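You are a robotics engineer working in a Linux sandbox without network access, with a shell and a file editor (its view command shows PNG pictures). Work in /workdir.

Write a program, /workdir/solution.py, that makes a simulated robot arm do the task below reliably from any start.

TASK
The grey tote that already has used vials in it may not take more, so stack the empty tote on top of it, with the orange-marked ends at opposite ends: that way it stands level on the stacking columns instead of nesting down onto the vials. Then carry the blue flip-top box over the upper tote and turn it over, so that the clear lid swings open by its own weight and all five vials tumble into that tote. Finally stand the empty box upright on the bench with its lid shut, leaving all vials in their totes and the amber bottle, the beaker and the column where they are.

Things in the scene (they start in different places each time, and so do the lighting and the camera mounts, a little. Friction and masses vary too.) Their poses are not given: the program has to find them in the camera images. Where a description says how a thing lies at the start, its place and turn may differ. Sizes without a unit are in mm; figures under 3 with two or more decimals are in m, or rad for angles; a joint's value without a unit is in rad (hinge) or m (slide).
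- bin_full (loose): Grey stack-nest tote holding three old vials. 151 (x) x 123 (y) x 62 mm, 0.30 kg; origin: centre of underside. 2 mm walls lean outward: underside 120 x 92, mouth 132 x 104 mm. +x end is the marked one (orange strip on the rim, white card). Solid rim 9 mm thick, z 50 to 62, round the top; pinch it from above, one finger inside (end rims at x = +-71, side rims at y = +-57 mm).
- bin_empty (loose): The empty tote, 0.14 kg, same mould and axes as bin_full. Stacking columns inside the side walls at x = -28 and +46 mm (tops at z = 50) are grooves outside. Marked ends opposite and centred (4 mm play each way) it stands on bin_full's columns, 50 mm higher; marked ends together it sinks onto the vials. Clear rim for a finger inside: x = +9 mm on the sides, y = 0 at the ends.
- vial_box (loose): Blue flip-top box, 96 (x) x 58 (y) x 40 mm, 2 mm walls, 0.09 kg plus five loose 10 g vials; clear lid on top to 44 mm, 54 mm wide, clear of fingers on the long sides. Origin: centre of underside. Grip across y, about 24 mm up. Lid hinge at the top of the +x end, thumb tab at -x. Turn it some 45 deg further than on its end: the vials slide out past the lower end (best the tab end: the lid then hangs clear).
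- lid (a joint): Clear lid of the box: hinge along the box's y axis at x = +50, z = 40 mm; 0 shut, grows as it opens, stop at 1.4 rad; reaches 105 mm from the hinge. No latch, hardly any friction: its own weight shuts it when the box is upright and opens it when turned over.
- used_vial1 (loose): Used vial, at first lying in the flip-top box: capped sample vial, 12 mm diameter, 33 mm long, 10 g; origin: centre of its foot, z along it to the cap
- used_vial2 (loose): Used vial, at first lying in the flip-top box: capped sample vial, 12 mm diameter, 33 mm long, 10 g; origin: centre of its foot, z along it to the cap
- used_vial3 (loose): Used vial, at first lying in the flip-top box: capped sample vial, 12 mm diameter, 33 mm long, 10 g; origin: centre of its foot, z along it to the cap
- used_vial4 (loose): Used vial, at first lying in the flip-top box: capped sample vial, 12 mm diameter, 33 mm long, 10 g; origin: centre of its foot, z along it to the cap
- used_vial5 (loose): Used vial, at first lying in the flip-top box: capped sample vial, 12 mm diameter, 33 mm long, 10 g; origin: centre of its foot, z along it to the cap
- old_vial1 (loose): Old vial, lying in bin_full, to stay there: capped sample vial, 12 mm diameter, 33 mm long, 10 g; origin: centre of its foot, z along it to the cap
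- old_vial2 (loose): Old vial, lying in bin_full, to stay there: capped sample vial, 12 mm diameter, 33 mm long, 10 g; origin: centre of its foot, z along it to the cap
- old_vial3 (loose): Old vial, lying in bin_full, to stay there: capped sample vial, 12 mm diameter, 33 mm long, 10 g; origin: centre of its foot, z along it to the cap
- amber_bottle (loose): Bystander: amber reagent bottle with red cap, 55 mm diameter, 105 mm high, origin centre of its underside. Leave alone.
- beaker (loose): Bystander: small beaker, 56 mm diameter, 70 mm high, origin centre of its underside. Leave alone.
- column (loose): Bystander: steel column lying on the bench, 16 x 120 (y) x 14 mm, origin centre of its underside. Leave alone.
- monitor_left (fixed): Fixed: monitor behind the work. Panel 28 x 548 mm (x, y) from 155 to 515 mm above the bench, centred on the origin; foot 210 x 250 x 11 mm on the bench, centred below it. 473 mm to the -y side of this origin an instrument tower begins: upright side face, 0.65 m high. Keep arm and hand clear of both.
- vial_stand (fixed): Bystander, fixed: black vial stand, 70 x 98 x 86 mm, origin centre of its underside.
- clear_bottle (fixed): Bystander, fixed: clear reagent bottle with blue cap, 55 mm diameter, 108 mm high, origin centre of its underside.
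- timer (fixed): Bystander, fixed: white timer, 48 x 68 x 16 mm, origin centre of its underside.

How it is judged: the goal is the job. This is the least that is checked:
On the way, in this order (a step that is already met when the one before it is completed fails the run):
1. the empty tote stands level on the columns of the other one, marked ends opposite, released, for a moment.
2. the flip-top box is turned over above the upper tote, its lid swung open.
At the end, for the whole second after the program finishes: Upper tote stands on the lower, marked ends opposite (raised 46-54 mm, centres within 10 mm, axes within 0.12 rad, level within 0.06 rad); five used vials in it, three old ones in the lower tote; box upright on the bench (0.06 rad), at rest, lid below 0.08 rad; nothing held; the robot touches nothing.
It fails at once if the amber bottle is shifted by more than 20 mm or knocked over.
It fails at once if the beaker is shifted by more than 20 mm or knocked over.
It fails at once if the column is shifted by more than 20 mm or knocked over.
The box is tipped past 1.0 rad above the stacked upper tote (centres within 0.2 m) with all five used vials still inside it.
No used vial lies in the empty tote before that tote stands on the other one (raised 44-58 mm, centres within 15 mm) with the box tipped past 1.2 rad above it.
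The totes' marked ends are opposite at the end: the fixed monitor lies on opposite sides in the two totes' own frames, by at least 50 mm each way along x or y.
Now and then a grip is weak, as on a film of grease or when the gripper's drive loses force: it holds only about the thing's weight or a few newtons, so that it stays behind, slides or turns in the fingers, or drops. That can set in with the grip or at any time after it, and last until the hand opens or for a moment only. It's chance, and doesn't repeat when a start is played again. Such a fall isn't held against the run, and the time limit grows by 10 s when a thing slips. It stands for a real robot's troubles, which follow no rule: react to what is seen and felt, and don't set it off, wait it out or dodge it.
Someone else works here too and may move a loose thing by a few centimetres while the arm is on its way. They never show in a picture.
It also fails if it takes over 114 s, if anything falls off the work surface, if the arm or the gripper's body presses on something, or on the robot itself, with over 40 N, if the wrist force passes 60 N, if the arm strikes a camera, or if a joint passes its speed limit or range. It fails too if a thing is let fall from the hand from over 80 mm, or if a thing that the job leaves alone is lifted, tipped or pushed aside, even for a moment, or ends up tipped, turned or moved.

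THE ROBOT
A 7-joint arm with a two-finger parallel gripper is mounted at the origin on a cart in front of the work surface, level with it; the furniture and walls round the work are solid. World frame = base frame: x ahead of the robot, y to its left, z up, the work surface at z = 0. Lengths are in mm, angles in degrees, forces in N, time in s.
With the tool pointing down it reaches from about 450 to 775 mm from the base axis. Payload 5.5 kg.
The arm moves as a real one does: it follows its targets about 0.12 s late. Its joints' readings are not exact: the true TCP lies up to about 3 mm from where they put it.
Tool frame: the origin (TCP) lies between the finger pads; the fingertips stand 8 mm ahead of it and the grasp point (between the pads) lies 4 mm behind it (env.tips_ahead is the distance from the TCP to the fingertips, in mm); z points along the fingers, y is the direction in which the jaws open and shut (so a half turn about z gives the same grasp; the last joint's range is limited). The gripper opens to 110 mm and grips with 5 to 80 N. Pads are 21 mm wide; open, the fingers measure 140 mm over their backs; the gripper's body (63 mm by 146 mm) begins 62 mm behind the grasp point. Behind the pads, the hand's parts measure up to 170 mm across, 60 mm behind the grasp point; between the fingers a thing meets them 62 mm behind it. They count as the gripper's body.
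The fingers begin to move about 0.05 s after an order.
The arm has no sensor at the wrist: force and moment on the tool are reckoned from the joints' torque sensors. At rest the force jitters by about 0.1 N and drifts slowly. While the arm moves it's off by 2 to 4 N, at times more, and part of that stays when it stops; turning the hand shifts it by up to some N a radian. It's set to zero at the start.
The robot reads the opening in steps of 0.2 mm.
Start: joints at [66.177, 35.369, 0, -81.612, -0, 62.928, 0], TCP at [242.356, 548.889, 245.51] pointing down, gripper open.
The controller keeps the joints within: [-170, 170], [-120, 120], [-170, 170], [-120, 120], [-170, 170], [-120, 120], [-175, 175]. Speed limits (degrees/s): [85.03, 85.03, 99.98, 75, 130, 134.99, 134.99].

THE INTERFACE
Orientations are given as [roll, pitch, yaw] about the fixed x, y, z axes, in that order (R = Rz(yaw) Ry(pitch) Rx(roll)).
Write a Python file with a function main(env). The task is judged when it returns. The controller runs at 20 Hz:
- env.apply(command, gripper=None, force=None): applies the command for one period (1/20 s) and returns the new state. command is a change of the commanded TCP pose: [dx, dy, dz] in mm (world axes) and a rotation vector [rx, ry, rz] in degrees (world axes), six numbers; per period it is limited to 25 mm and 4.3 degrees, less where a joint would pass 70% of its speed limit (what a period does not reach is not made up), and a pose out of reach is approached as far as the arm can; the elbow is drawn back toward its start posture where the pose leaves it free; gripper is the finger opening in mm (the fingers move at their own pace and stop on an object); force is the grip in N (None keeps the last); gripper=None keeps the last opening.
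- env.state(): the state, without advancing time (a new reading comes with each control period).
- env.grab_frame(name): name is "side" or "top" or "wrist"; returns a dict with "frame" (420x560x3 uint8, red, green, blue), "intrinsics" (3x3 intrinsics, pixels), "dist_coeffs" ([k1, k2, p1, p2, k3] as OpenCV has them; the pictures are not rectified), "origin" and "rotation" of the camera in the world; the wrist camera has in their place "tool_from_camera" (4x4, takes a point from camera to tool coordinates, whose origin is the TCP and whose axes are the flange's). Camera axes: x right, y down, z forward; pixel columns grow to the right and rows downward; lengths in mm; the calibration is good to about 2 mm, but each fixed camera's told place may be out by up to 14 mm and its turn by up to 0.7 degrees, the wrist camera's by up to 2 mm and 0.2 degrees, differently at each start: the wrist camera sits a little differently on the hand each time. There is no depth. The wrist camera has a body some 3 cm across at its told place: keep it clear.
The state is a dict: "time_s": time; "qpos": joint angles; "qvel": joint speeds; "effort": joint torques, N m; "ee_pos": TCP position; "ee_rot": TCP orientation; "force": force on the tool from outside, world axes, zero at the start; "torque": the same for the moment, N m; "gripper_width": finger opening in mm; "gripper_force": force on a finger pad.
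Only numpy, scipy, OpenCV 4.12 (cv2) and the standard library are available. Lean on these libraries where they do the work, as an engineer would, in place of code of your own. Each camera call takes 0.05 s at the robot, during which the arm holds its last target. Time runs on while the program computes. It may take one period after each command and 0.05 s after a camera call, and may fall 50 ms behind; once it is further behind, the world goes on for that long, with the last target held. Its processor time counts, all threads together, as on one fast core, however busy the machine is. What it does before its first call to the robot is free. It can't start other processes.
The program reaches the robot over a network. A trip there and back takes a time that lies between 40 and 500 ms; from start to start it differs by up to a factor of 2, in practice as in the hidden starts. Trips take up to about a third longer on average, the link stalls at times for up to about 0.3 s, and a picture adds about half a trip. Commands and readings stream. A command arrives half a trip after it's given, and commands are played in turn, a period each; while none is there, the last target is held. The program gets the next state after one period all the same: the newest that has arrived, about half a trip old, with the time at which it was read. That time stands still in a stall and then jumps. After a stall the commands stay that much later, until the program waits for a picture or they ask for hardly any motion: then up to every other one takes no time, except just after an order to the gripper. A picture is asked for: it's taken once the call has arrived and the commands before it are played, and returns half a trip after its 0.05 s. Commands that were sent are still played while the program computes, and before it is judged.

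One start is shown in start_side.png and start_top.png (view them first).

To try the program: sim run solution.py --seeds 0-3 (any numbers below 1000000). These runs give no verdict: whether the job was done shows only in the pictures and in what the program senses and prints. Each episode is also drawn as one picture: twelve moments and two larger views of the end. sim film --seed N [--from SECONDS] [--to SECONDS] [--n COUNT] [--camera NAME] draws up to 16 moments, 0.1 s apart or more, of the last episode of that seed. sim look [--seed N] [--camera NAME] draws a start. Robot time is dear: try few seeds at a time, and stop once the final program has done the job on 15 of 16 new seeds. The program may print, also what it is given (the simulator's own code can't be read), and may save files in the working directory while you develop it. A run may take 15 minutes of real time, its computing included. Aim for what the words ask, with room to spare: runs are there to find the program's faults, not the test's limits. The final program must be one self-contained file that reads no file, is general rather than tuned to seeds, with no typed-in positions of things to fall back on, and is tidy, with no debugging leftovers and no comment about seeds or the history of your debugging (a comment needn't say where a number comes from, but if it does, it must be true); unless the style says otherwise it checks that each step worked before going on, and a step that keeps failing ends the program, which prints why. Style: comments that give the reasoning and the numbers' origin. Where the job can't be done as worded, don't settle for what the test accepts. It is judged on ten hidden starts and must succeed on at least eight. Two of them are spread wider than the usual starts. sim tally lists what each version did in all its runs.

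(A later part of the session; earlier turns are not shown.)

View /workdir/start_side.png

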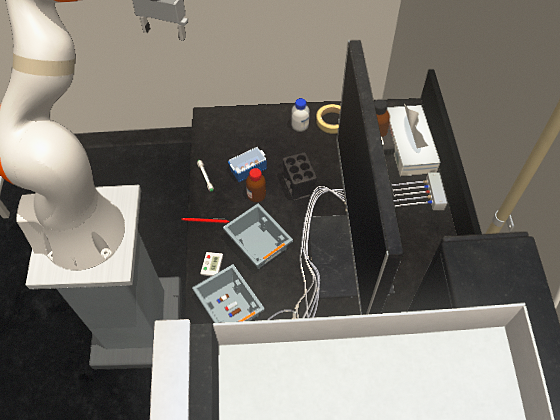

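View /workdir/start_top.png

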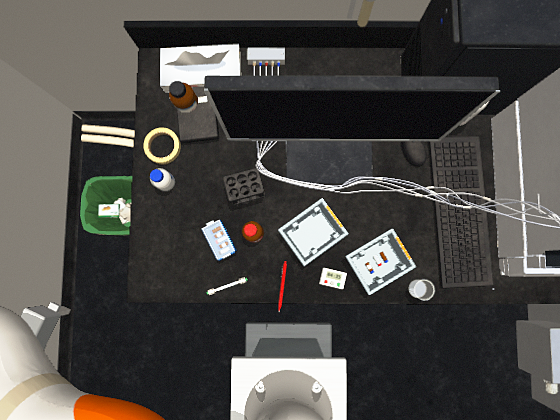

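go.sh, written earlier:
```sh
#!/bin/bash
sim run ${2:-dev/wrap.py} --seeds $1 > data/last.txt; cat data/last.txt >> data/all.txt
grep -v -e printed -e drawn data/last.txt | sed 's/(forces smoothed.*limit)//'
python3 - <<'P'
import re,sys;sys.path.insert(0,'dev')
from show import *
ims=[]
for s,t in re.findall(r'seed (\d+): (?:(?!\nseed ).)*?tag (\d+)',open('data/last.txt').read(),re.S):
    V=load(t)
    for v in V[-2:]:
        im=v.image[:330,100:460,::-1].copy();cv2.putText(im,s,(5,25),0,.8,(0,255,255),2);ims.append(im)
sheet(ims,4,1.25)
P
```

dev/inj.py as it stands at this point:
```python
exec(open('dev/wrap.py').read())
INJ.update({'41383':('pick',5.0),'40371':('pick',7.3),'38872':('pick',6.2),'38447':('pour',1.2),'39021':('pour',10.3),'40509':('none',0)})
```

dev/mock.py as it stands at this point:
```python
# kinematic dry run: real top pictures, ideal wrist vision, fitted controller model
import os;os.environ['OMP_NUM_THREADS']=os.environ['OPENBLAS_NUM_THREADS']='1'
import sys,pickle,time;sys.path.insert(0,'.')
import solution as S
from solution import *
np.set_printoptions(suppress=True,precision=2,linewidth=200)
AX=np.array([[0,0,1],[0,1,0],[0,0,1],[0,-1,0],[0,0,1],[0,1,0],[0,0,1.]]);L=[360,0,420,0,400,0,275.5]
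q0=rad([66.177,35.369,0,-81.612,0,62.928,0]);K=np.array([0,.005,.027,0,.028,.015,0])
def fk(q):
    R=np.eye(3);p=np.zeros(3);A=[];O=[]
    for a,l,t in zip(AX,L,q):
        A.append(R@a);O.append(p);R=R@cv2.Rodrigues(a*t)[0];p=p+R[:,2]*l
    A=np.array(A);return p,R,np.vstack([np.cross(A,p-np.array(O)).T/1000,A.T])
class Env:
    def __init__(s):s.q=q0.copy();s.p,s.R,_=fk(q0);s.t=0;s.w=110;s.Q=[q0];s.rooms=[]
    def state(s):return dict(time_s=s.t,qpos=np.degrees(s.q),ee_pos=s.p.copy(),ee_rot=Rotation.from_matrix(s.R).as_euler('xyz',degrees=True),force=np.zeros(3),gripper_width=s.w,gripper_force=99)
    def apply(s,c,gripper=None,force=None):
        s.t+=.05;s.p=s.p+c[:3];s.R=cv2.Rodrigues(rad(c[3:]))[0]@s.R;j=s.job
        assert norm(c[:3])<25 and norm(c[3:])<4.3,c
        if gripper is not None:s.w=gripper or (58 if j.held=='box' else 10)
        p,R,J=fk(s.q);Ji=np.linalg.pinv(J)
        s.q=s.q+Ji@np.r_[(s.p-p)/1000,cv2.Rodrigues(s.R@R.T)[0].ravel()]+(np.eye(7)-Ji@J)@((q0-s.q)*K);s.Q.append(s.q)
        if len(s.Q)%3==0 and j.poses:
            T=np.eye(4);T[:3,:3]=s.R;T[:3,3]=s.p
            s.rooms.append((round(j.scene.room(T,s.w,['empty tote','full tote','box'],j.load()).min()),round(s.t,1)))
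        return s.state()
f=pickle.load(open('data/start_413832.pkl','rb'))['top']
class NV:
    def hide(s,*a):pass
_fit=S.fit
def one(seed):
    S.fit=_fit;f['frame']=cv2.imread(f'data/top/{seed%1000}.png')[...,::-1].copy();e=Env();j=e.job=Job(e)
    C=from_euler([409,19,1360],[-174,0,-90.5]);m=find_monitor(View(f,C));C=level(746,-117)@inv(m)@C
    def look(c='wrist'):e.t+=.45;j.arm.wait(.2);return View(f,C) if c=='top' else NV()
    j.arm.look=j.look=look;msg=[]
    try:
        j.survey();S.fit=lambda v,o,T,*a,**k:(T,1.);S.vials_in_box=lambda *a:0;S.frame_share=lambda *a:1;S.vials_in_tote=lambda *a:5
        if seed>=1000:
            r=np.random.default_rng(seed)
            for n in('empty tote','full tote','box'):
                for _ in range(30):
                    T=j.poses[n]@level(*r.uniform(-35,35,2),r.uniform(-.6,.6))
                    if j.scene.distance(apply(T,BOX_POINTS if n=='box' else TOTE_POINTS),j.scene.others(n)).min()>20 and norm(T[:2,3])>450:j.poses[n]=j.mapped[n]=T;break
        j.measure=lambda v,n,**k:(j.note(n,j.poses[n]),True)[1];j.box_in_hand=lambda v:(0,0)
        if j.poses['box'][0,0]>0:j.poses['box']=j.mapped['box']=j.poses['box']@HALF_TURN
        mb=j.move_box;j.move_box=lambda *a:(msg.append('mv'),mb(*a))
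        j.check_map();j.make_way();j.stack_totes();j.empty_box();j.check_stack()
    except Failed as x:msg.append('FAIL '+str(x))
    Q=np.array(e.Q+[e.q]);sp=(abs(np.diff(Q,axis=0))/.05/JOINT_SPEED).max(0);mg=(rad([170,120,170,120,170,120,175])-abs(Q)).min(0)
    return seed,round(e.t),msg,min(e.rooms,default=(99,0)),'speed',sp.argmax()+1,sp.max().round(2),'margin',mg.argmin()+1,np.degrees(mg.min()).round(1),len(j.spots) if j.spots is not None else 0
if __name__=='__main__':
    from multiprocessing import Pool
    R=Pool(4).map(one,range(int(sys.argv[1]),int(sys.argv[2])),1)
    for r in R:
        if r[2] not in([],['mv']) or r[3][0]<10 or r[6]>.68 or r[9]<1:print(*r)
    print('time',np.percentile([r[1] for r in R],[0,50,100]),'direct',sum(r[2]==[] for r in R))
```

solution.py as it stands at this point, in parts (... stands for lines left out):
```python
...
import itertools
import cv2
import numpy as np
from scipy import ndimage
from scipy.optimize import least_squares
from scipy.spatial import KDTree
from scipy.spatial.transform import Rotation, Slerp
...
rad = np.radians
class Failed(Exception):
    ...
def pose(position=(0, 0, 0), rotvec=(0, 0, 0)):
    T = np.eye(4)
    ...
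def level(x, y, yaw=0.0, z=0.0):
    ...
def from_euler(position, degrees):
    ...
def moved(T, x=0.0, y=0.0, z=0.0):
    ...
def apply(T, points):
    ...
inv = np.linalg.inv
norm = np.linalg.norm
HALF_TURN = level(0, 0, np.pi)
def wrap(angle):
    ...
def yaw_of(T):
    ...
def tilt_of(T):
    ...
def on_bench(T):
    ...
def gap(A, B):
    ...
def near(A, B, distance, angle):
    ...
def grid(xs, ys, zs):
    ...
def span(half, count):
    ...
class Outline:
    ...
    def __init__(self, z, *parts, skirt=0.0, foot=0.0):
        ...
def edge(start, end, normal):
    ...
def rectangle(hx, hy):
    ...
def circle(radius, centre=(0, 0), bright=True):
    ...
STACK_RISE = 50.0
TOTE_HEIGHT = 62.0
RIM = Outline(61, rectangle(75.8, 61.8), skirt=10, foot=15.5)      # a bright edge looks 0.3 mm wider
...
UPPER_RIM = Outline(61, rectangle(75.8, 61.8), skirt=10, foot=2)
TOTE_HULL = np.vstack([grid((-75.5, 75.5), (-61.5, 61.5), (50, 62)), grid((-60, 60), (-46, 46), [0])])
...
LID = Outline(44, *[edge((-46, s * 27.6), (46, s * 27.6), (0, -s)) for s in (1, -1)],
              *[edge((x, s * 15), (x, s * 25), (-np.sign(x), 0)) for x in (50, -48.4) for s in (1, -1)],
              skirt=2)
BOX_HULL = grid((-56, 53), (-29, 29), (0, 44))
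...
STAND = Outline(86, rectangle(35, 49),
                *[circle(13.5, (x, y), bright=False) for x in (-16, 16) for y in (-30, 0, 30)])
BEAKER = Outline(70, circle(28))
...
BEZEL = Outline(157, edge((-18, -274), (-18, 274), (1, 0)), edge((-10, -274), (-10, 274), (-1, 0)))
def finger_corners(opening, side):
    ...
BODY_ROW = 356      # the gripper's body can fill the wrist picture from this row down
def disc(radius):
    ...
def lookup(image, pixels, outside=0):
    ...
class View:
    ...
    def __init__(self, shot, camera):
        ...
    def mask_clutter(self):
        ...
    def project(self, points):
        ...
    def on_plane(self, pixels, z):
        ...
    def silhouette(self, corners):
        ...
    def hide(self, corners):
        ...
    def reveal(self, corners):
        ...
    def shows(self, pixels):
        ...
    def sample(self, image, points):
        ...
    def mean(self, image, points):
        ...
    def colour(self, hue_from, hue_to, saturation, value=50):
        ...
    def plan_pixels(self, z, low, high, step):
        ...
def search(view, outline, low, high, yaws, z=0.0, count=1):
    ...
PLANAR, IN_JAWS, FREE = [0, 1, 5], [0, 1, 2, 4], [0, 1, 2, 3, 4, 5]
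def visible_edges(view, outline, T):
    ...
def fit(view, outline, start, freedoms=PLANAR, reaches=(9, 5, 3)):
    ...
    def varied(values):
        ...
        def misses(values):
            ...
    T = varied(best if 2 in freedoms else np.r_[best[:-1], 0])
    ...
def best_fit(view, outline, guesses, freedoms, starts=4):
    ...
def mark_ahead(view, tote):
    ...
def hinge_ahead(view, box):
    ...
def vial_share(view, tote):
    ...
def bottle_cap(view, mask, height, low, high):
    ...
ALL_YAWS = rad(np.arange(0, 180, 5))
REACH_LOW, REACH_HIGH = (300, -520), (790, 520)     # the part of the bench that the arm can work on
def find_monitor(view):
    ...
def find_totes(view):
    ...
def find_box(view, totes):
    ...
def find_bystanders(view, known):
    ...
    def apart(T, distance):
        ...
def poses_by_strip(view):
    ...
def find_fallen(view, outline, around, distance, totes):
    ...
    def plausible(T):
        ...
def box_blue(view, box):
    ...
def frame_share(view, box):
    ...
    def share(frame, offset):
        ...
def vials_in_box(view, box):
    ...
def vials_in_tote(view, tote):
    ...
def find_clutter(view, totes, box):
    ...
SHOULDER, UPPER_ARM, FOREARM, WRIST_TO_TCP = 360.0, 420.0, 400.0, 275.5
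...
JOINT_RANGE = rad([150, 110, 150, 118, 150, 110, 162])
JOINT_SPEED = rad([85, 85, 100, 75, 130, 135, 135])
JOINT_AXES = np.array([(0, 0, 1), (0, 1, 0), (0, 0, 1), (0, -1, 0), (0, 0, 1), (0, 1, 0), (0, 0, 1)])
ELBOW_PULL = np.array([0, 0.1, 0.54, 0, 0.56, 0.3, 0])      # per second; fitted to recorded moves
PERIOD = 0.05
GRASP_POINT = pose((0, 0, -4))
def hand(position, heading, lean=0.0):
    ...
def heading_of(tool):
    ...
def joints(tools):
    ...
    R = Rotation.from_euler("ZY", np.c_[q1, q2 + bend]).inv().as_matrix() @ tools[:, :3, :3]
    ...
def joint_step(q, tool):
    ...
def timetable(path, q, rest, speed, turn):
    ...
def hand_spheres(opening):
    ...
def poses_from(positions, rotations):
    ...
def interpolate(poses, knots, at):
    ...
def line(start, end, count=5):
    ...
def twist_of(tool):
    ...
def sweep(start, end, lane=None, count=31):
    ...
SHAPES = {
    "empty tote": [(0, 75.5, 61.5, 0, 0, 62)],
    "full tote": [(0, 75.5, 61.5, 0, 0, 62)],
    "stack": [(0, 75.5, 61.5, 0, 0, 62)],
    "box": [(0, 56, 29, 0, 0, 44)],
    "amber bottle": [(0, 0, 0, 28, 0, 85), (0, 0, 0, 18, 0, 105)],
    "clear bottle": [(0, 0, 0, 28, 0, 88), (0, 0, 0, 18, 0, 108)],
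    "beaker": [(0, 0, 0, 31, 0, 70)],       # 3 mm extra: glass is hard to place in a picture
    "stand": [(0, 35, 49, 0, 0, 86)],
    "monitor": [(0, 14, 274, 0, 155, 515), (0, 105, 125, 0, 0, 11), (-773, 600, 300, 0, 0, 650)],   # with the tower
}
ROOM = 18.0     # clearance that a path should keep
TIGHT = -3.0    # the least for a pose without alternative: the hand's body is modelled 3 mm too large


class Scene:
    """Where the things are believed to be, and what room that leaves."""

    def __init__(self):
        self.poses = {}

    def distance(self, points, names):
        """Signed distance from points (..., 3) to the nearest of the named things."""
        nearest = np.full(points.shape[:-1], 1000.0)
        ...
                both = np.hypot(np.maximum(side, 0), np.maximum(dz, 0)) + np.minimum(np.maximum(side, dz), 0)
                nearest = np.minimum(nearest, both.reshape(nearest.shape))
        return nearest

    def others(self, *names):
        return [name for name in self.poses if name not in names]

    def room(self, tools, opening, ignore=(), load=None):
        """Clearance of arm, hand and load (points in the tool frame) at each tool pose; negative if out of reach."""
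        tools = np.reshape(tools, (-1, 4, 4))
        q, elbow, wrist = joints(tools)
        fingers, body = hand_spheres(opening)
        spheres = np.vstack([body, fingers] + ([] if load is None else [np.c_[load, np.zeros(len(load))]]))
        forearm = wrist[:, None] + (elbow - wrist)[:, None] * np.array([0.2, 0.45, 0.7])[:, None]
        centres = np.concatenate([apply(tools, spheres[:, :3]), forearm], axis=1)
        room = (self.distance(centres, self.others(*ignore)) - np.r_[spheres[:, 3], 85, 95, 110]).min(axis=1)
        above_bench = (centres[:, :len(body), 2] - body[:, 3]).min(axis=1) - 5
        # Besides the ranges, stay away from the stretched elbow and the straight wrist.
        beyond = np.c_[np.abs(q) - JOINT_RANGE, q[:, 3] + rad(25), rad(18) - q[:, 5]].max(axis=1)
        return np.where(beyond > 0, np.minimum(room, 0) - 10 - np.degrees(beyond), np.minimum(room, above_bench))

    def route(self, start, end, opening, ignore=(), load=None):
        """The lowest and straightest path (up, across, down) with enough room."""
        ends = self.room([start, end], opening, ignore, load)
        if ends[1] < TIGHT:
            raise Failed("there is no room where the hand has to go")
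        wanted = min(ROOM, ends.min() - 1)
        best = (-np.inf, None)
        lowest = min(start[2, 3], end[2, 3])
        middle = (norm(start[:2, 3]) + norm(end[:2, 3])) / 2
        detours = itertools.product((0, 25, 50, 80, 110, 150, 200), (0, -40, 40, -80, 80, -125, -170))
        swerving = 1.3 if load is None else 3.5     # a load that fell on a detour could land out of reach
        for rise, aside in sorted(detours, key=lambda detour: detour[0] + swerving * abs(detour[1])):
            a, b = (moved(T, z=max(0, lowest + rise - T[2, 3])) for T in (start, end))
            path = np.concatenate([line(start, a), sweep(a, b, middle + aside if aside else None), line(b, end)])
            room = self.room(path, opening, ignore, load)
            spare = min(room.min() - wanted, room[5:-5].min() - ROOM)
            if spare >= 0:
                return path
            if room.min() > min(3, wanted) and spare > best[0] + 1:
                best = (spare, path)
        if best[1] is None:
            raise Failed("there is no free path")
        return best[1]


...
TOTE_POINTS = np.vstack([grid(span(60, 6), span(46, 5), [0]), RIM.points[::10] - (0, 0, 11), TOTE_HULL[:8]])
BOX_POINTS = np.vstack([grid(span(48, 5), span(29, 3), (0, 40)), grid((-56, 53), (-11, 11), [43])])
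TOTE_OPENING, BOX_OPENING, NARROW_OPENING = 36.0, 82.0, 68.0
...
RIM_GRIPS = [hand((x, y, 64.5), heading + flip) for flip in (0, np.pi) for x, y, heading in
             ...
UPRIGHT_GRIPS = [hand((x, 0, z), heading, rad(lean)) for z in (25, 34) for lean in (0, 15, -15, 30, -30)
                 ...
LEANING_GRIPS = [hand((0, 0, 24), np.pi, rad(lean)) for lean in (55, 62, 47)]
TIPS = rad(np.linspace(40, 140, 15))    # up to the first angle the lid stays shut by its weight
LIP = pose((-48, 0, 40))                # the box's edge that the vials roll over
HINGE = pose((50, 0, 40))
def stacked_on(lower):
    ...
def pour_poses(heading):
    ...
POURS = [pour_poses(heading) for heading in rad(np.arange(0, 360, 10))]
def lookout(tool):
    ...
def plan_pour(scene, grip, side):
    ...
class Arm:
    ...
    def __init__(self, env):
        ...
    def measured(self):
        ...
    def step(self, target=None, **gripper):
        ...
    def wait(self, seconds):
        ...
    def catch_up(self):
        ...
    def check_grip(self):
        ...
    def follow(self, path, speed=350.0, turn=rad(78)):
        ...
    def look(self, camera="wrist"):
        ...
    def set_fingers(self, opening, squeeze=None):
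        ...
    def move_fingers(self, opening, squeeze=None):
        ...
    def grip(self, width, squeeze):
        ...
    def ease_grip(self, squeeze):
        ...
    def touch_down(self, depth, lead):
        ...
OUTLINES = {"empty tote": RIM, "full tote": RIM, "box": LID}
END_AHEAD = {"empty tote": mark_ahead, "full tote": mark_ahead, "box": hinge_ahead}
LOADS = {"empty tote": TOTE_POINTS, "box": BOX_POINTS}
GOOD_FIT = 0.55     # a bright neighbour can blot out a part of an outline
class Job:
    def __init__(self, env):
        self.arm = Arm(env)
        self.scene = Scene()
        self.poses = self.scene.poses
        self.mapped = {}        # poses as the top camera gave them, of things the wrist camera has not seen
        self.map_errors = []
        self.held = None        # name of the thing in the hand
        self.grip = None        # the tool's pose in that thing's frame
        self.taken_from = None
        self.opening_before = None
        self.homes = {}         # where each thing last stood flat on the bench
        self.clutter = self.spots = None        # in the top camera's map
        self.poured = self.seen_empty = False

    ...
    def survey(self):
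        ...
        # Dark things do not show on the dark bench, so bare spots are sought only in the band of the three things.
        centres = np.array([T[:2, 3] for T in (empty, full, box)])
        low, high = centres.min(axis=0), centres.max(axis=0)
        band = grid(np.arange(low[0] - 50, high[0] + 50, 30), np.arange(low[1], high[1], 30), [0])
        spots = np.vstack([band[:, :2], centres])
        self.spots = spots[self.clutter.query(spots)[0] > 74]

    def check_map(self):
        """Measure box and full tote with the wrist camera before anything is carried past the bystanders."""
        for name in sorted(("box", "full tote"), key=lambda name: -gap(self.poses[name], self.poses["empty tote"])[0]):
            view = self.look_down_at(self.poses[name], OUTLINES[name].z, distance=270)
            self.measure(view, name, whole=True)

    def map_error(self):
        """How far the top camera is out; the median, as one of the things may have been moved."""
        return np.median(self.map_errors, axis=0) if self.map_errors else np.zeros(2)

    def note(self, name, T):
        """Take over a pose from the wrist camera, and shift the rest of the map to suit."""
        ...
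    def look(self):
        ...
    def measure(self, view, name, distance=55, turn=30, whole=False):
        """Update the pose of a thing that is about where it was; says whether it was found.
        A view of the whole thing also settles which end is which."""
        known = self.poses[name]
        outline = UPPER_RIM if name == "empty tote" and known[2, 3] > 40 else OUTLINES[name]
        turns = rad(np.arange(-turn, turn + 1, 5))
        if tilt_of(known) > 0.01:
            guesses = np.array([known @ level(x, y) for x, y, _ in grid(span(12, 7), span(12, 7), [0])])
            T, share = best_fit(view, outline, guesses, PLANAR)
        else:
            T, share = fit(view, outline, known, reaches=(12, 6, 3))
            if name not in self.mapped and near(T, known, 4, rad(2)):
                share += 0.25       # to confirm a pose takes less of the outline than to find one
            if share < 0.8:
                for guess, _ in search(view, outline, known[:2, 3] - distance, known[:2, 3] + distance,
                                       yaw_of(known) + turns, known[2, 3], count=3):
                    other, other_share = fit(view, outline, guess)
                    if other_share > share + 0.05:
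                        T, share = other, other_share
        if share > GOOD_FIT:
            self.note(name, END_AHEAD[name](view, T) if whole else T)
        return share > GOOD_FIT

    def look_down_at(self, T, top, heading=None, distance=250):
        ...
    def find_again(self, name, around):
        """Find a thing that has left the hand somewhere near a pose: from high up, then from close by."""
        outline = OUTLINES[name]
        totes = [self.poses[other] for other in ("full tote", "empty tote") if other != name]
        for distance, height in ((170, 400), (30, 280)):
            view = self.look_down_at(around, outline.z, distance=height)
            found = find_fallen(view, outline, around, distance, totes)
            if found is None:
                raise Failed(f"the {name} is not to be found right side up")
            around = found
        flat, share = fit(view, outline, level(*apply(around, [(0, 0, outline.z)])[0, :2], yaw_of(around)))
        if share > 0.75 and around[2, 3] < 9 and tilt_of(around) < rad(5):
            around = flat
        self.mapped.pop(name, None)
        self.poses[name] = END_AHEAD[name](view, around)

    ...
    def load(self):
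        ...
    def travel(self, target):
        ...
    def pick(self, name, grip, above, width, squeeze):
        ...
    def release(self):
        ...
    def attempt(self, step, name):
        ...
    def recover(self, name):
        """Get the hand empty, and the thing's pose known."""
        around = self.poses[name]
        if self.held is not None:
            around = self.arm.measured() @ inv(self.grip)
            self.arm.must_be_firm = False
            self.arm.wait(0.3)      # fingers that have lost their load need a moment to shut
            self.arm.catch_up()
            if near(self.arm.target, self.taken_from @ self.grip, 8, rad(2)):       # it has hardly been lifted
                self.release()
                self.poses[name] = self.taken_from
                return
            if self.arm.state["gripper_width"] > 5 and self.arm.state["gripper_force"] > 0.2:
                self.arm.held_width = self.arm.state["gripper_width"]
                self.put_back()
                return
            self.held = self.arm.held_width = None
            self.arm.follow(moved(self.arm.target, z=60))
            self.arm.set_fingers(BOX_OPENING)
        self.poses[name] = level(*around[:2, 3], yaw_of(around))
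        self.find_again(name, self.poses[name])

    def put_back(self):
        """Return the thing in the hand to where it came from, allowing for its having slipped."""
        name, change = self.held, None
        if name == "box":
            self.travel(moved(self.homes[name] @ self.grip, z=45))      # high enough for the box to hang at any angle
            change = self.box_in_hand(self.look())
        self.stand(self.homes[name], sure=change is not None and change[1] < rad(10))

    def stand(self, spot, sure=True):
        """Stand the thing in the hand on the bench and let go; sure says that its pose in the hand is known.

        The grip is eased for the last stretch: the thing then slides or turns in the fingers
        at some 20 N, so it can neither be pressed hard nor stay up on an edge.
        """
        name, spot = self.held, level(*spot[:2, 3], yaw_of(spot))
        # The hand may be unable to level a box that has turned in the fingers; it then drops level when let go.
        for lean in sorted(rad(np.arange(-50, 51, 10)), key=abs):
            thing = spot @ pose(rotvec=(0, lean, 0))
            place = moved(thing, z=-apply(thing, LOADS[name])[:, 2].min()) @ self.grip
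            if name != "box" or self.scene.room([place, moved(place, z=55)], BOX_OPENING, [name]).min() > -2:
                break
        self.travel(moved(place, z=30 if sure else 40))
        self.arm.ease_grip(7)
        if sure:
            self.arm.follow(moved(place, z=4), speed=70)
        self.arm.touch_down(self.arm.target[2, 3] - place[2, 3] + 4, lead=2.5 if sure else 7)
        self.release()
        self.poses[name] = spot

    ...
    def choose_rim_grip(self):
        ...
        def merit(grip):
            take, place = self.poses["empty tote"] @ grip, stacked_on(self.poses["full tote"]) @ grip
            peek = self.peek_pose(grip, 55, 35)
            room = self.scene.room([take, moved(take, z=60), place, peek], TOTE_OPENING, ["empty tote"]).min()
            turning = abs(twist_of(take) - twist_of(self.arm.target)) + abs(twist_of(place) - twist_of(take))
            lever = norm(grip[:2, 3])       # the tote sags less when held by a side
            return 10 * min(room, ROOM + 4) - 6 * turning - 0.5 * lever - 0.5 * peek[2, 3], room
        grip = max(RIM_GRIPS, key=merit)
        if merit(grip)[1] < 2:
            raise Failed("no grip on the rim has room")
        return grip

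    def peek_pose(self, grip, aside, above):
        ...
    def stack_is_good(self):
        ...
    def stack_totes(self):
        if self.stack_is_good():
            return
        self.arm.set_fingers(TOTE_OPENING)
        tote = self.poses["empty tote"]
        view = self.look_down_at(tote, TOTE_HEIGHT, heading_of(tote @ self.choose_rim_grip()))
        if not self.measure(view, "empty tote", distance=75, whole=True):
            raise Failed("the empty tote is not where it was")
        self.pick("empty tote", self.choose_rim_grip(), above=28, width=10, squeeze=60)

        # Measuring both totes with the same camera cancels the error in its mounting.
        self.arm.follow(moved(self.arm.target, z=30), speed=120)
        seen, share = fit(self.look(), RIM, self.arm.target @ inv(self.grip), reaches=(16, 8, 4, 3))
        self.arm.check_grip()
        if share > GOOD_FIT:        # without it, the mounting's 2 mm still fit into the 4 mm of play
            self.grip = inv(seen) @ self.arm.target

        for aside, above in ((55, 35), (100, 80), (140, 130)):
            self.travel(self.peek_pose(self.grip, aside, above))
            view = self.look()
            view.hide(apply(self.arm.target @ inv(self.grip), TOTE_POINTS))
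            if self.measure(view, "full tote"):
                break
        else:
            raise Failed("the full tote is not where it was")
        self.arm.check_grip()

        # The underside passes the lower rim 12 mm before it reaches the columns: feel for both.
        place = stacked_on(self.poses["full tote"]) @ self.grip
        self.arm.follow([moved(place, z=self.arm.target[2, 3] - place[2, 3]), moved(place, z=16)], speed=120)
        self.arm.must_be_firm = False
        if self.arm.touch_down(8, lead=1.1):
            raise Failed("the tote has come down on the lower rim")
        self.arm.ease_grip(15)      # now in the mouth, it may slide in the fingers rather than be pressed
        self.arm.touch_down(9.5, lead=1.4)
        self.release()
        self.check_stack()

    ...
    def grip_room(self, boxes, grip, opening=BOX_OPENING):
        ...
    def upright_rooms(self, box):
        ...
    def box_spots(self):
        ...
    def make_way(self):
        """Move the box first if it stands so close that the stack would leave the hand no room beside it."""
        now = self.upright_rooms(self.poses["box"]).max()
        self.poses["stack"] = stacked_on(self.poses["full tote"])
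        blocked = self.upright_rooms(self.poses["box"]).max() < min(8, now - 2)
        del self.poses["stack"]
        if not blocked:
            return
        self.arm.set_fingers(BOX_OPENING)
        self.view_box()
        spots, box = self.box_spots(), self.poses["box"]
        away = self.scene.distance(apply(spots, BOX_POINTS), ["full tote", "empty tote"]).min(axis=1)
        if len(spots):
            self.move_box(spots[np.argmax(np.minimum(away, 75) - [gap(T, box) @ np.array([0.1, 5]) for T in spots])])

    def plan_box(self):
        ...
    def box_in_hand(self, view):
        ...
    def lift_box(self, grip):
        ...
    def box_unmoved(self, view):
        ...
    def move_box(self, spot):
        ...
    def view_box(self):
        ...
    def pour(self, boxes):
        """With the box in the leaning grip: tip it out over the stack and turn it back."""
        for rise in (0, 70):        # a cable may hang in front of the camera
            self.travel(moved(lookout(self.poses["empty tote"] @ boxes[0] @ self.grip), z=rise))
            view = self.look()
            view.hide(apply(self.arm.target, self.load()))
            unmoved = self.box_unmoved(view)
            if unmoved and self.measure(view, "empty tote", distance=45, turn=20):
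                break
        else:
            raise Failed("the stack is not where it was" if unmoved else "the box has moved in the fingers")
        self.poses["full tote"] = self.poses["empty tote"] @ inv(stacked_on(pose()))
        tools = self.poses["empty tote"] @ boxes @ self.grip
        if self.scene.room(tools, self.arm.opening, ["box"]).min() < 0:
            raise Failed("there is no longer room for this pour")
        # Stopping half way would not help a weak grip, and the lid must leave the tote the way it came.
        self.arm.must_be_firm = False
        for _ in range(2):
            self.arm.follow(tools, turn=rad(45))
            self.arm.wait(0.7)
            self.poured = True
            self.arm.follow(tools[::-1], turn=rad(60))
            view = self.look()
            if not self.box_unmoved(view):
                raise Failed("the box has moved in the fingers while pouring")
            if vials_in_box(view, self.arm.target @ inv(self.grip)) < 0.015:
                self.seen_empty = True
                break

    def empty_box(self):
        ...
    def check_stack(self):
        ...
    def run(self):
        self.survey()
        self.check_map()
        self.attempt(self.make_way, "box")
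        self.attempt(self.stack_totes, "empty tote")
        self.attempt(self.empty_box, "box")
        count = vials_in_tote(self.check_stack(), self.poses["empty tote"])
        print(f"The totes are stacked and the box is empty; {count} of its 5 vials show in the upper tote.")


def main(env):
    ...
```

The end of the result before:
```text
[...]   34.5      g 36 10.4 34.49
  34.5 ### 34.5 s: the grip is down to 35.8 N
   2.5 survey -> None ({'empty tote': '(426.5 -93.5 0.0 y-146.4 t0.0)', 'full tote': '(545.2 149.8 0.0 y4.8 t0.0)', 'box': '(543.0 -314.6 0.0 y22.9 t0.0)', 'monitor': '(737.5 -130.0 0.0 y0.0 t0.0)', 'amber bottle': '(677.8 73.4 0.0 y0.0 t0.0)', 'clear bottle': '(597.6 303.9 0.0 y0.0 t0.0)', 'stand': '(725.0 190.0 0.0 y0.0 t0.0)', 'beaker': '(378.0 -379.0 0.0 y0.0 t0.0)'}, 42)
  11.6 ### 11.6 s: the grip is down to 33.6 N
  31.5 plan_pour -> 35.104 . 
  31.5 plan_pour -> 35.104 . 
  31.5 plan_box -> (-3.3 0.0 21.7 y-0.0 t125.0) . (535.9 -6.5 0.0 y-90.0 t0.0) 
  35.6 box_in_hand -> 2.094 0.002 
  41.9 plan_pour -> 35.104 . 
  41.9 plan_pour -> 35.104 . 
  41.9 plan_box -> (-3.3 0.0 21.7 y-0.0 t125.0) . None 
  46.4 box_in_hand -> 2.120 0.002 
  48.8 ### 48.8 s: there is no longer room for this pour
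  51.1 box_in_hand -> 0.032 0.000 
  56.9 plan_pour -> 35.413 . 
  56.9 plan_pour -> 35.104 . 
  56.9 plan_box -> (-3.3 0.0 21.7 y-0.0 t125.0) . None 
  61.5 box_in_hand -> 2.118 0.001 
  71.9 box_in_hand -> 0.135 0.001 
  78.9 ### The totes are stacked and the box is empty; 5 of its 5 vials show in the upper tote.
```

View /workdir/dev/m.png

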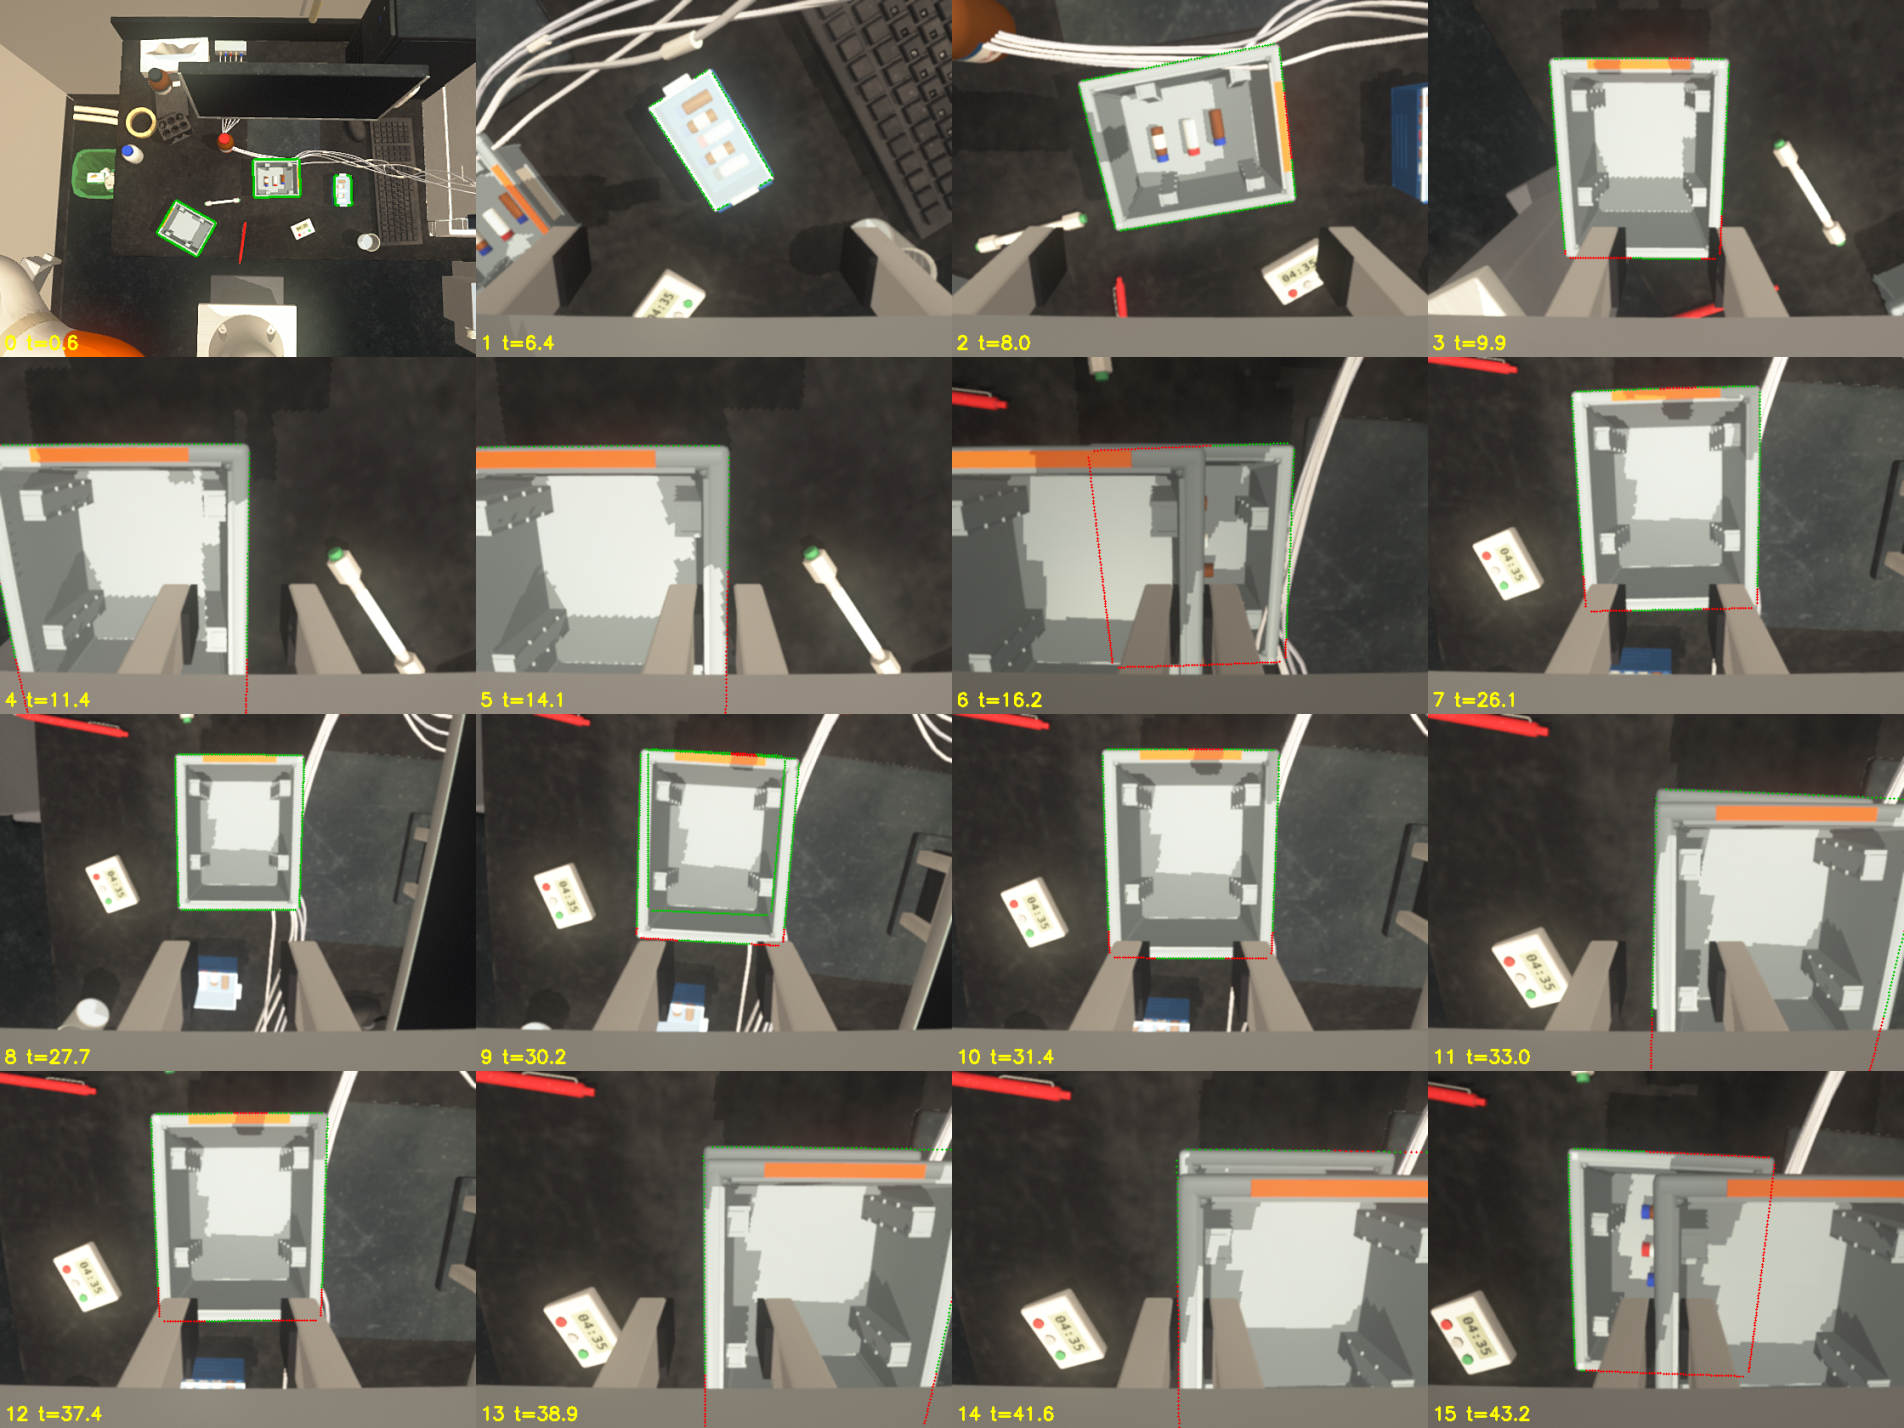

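```bash
cd /workdir; python3 - <<'E'
exec(open('dev/ed.py').read())
B("    def check_map(","    def map_error","")
R("        self.check_map()\n","")
R('''        now = self.upright_rooms(''','''        # This look also corrects the map before anything is carried past the bystanders.
        self.measure(self.look_down_at(self.poses["box"], LID.z), "box", whole=True)
        now = self.upright_rooms(''')
R('''        self.map_errors = []
''','''        self.map_errors = []
        self.trusted = set()    # things whose pose comes from a wrist picture of their whole outline
        self.rim_grip = None
        self.mount_error = pose()       # how far off the wrist camera sees a tote that is gripped as planned
''')
R('''        if share > GOOD_FIT:
            self.note(name, END_AHEAD[name](view, T) if whole else T)
        return share > GOOD_FIT
''','''        if share <= GOOD_FIT:
            return False
        if whole:
            T = END_AHEAD[name](view, T)
            self.trusted.add(name)
        elif name in self.trusted and near(T, known, 8, rad(3.5)) and not near(T, known, 3, rad(0.7)):
            T = known       # too little for a move by hand: a cable along the edge has skewed this partial view
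        self.note(name, T)
        return True
''')
R('''            return 10 * min(room, ROOM + 4) - 6 * turning - 0.5 * lever - 0.5 * peek[2, 3], room
        grip = max(RIM_GRIPS, key=merit)
        if merit(grip)[1] < 2:
            raise Failed("no grip on the rim has room")
        return grip
''','''            # The last look is at the lower rim under the fingers, which is best seen against the bare bench.
            rim = apply(place, grid(span(60, 5), [0], [0]))[:, :2] - self.map_error()
            bare = np.minimum(self.clutter.query(rim)[0], 45).mean()
            return (10 * min(room, ROOM + 4) - 6 * turning - 0.5 * lever - 0.5 * peek[2, 3] + bare
                    + 20 * (grip is self.rim_grip)), room
        self.rim_grip = max(RIM_GRIPS, key=merit)
        if merit(self.rim_grip)[1] < 2:
            raise Failed("no grip on the rim has room")
        return self.rim_grip
''')
R('''        tote = self.poses["empty tote"]
        view =''','''        lower = self.poses["full tote"]
        if "full tote" not in self.trusted and on_bench(self.poses["empty tote"]):
            # With the hand turned as it will be for placing, the error in the camera's mounting cancels out.
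            view = self.look_down_at(lower, TOTE_HEIGHT, heading_of(stacked_on(lower) @ self.choose_rim_grip()))
            self.measure(view, "full tote", whole=True)
        tote = self.poses["empty tote"]
        view =''')
B("        # Measuring both totes","        for aside, above in",'''        self.arm.follow(moved(self.arm.target, z=30), speed=120)
        if on_bench(self.taken_from):       # otherwise the other tote's rim is in the background
            expected = self.arm.target @ inv(self.grip)
            seen, share = fit(self.look(), RIM, expected, reaches=(16, 8, 4, 3))
            if share > GOOD_FIT and near(seen, expected, 4.5, rad(1)):
                self.mount_error = inv(seen @ self.grip) @ self.arm.target
        self.grip = self.grip @ self.mount_error

''')
R('''            if self.arm.state["gripper_width"] > 5 and''','''            self.trusted.discard("full tote")       # the load may have touched it
            if self.arm.state["gripper_width"] > 5 and''')
R('''        self.mapped.pop(name, None)
''','''        self.mapped.pop(name, None)
        self.trusted.clear()        # the fall may have shifted other things
''')
B("        name, change = self.held, None","    def stand(",'''        home, change = self.homes[self.held], None
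        if self.held == "box":
            self.travel(moved(home @ self.grip, z=45))      # high enough for the box to hang at any angle
            change = self.box_in_hand(self.look())
        elif self.scene.room(home @ self.grip, TOTE_OPENING, [self.held], leeway=LEEWAY)[0] < 0:
            home = home @ HALF_TURN     # it is now held by another rim
        self.stand(home, sure=change is not None and change[1] < rad(10))

''')
R("ignore=(), load=None):\n        \"\"\"Clearance","ignore=(), load=None, leeway=0.0):\n        \"\"\"Clearance")
R("beyond = np.c_[np.abs(q) - JOINT_RANGE, q[:, 3] + rad(25), rad(18) - q[:, 5]].max(axis=1)","beyond = (np.c_[np.abs(q) - JOINT_RANGE, q[:, 3] + rad(25), rad(18) - q[:, 5]] - leeway).max(axis=1)")
R('''

class Scene:''','''
# What a plan may use of the joints' reserves when it is carried out, with its poses measured anew.
LEEWAY = rad([3, 3, 3, 1.2, 3, 3, 3, 3, 3])


class Scene:'''.replace("\n# What","# What",1))
R("ends = self.room([start, end], opening, ignore, load)","leeway = LEEWAY * (self.room([start, end], opening, ignore, load).min() < 0)\n        ends = self.room([start, end], opening, ignore, load, leeway)")
R("room = self.room(path, opening, ignore, load)","room = self.room(path, opening, ignore, load, leeway)")
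R('self.arm.opening, ["box"]).min() < 0','self.arm.opening, ["box"], leeway=LEEWAY).min() < 0')
R('''            if name != "box" or self.scene.room([place, moved(place, z=55)], BOX_OPENING, [name]).min() > -2:''','''            room = self.scene.room([place, moved(place, z=55)], self.opening_before, [name], leeway=LEEWAY)
            if name != "box" or room.min() > TIGHT:''')
W()
E
sed -i 's/j.check_map();//' dev/mock.py; grep -n -B4 -A4 '^LEEWAY' solution.py; awk 'length>120' solution.py; python3 dev/mock.py 0 140;  python3 dev/mock.py 1000 1140
cat > dev/inj.py <<'E'
exec(open('dev/wrap.py').read())
# misplace the first stacking attempt by 6 mm, to exercise the recovery
_m=Job.measure;N=[0]
def m(s,v,n,**k):
    r=_m(s,v,n,**k)
    if n=='full tote' and not k.get('whole') and not N[0] and '%d'%(V[0].camera[0,3]*100)!='39322':N[0]=1;s.poses[n]=s.poses[n]@level(3,5.5,.035)
    return r
Job.measure=m
E
dev/go.sh 5003,5005,5001 dev/inj.py
```

View /workdir/dev/m.png

```text
677-}
678-ROOM = 18.0     # clearance that a path should keep
679-TIGHT = -3.0    # the least for a pose without alternative: the hand's body is modelled 3 mm too large
680-# What a plan may use of the joints' reserves when it is carried out, with its poses measured anew.
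681:LEEWAY = rad([3, 3, 3, 1.2, 3, 3, 3, 3, 3])
682-
683-
684-class Scene:
685-    """Where the things are believed to be, and what room that leaves."""
51 61 ['mv', 'mv'] (7, 31.8) speed 1 0.56 margin 4 10.0 35
54 57 ['mv'] (9, 26.8) speed 1 0.56 margin 4 6.9 32
76 58 ['mv'] (8, 10.2) speed 1 0.56 margin 4 15.1 33
95 57 ['mv'] (10, 27.1) speed 4 0.71 margin 4 2.3 61
103 55 ['mv'] (8, 13.3) speed 4 0.56 margin 4 11.2 65
106 56 ['mv'] (10, 13.6) speed 4 0.8 margin 4 4.4 61
115 61 ['mv', 'mv'] (11, 5.6) speed 1 0.56 margin 4 10.1 58
120 57 ['mv'] (7, 11.2) speed 1 0.56 margin 4 11.0 41
134 64 ['mv', 'mv'] (24, 22.8) speed 1 0.56 margin 4 5.3 70
time [43. 55. 64.] direct 12
1032 51 ['mv'] (9, 11.8) speed 1 0.56 margin 4 9.2 48
1057 64 ['mv', 'mv'] (15, 31.8) speed 1 0.56 margin 4 4.4 48
1074 61 ['mv', 'mv'] (16, 5.0) speed 1 0.58 margin 4 2.3 55
1100 59 ['mv'] (22, 48.2) speed 4 0.71 margin 4 6.7 68
1103 55 ['mv'] (8, 13.3) speed 4 0.56 margin 4 10.5 65
1106 54 ['mv'] (8, 12.3) speed 4 0.76 margin 4 4.1 61
1115 52 ['mv'] (-10, 38.9) speed 1 0.56 margin 4 1.9 58
1126 59 ['mv'] (21, 49.4) speed 4 0.82 margin 2 13.4 59
time [44. 55. 64.] direct 12
seed 5003: ran (58.86 s, 3.69 s of it while the program computed)
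  peaks : {'wrist_N': 19.26, 'joint_speed': 0.61}; upsets: ['bin_empty was moved 25 mm at 10.2 s']
    54.6 s: there is no free path
    55.1 s: there is no free path
    55.4 s: there is no free path
    55.8 s: there is no free path
    56.2 s: there is no free path
    56.5 s: there is no free path
    56.9 s: there is no free path
    Giving up: there is no free path.
    tag 39322 ended at 57.3417
seed 5005: ran (77.98 s, 3.19 s of it while the program computed)
  peaks : {'wrist_N': 29.61, 'joint_speed': 0.56}
    25.3 s: the upper tote does not stand level on the columns
    The totes are stacked and the box is empty; 5 of its 5 vials show in the upper tote.
    tag 38157 ended at 76.6
seed 5001: ran (90.21 s, 3.25 s of it while the program computed)
  peaks : {'wrist_N': 17.6, 'joint_speed': 0.56}
    21.4 s: the tote has come down on the lower rim
    The totes are stacked and the box is empty; 5 of its 5 vials show in the upper tote.
    tag 41193 ended at 88.8
3 run
```

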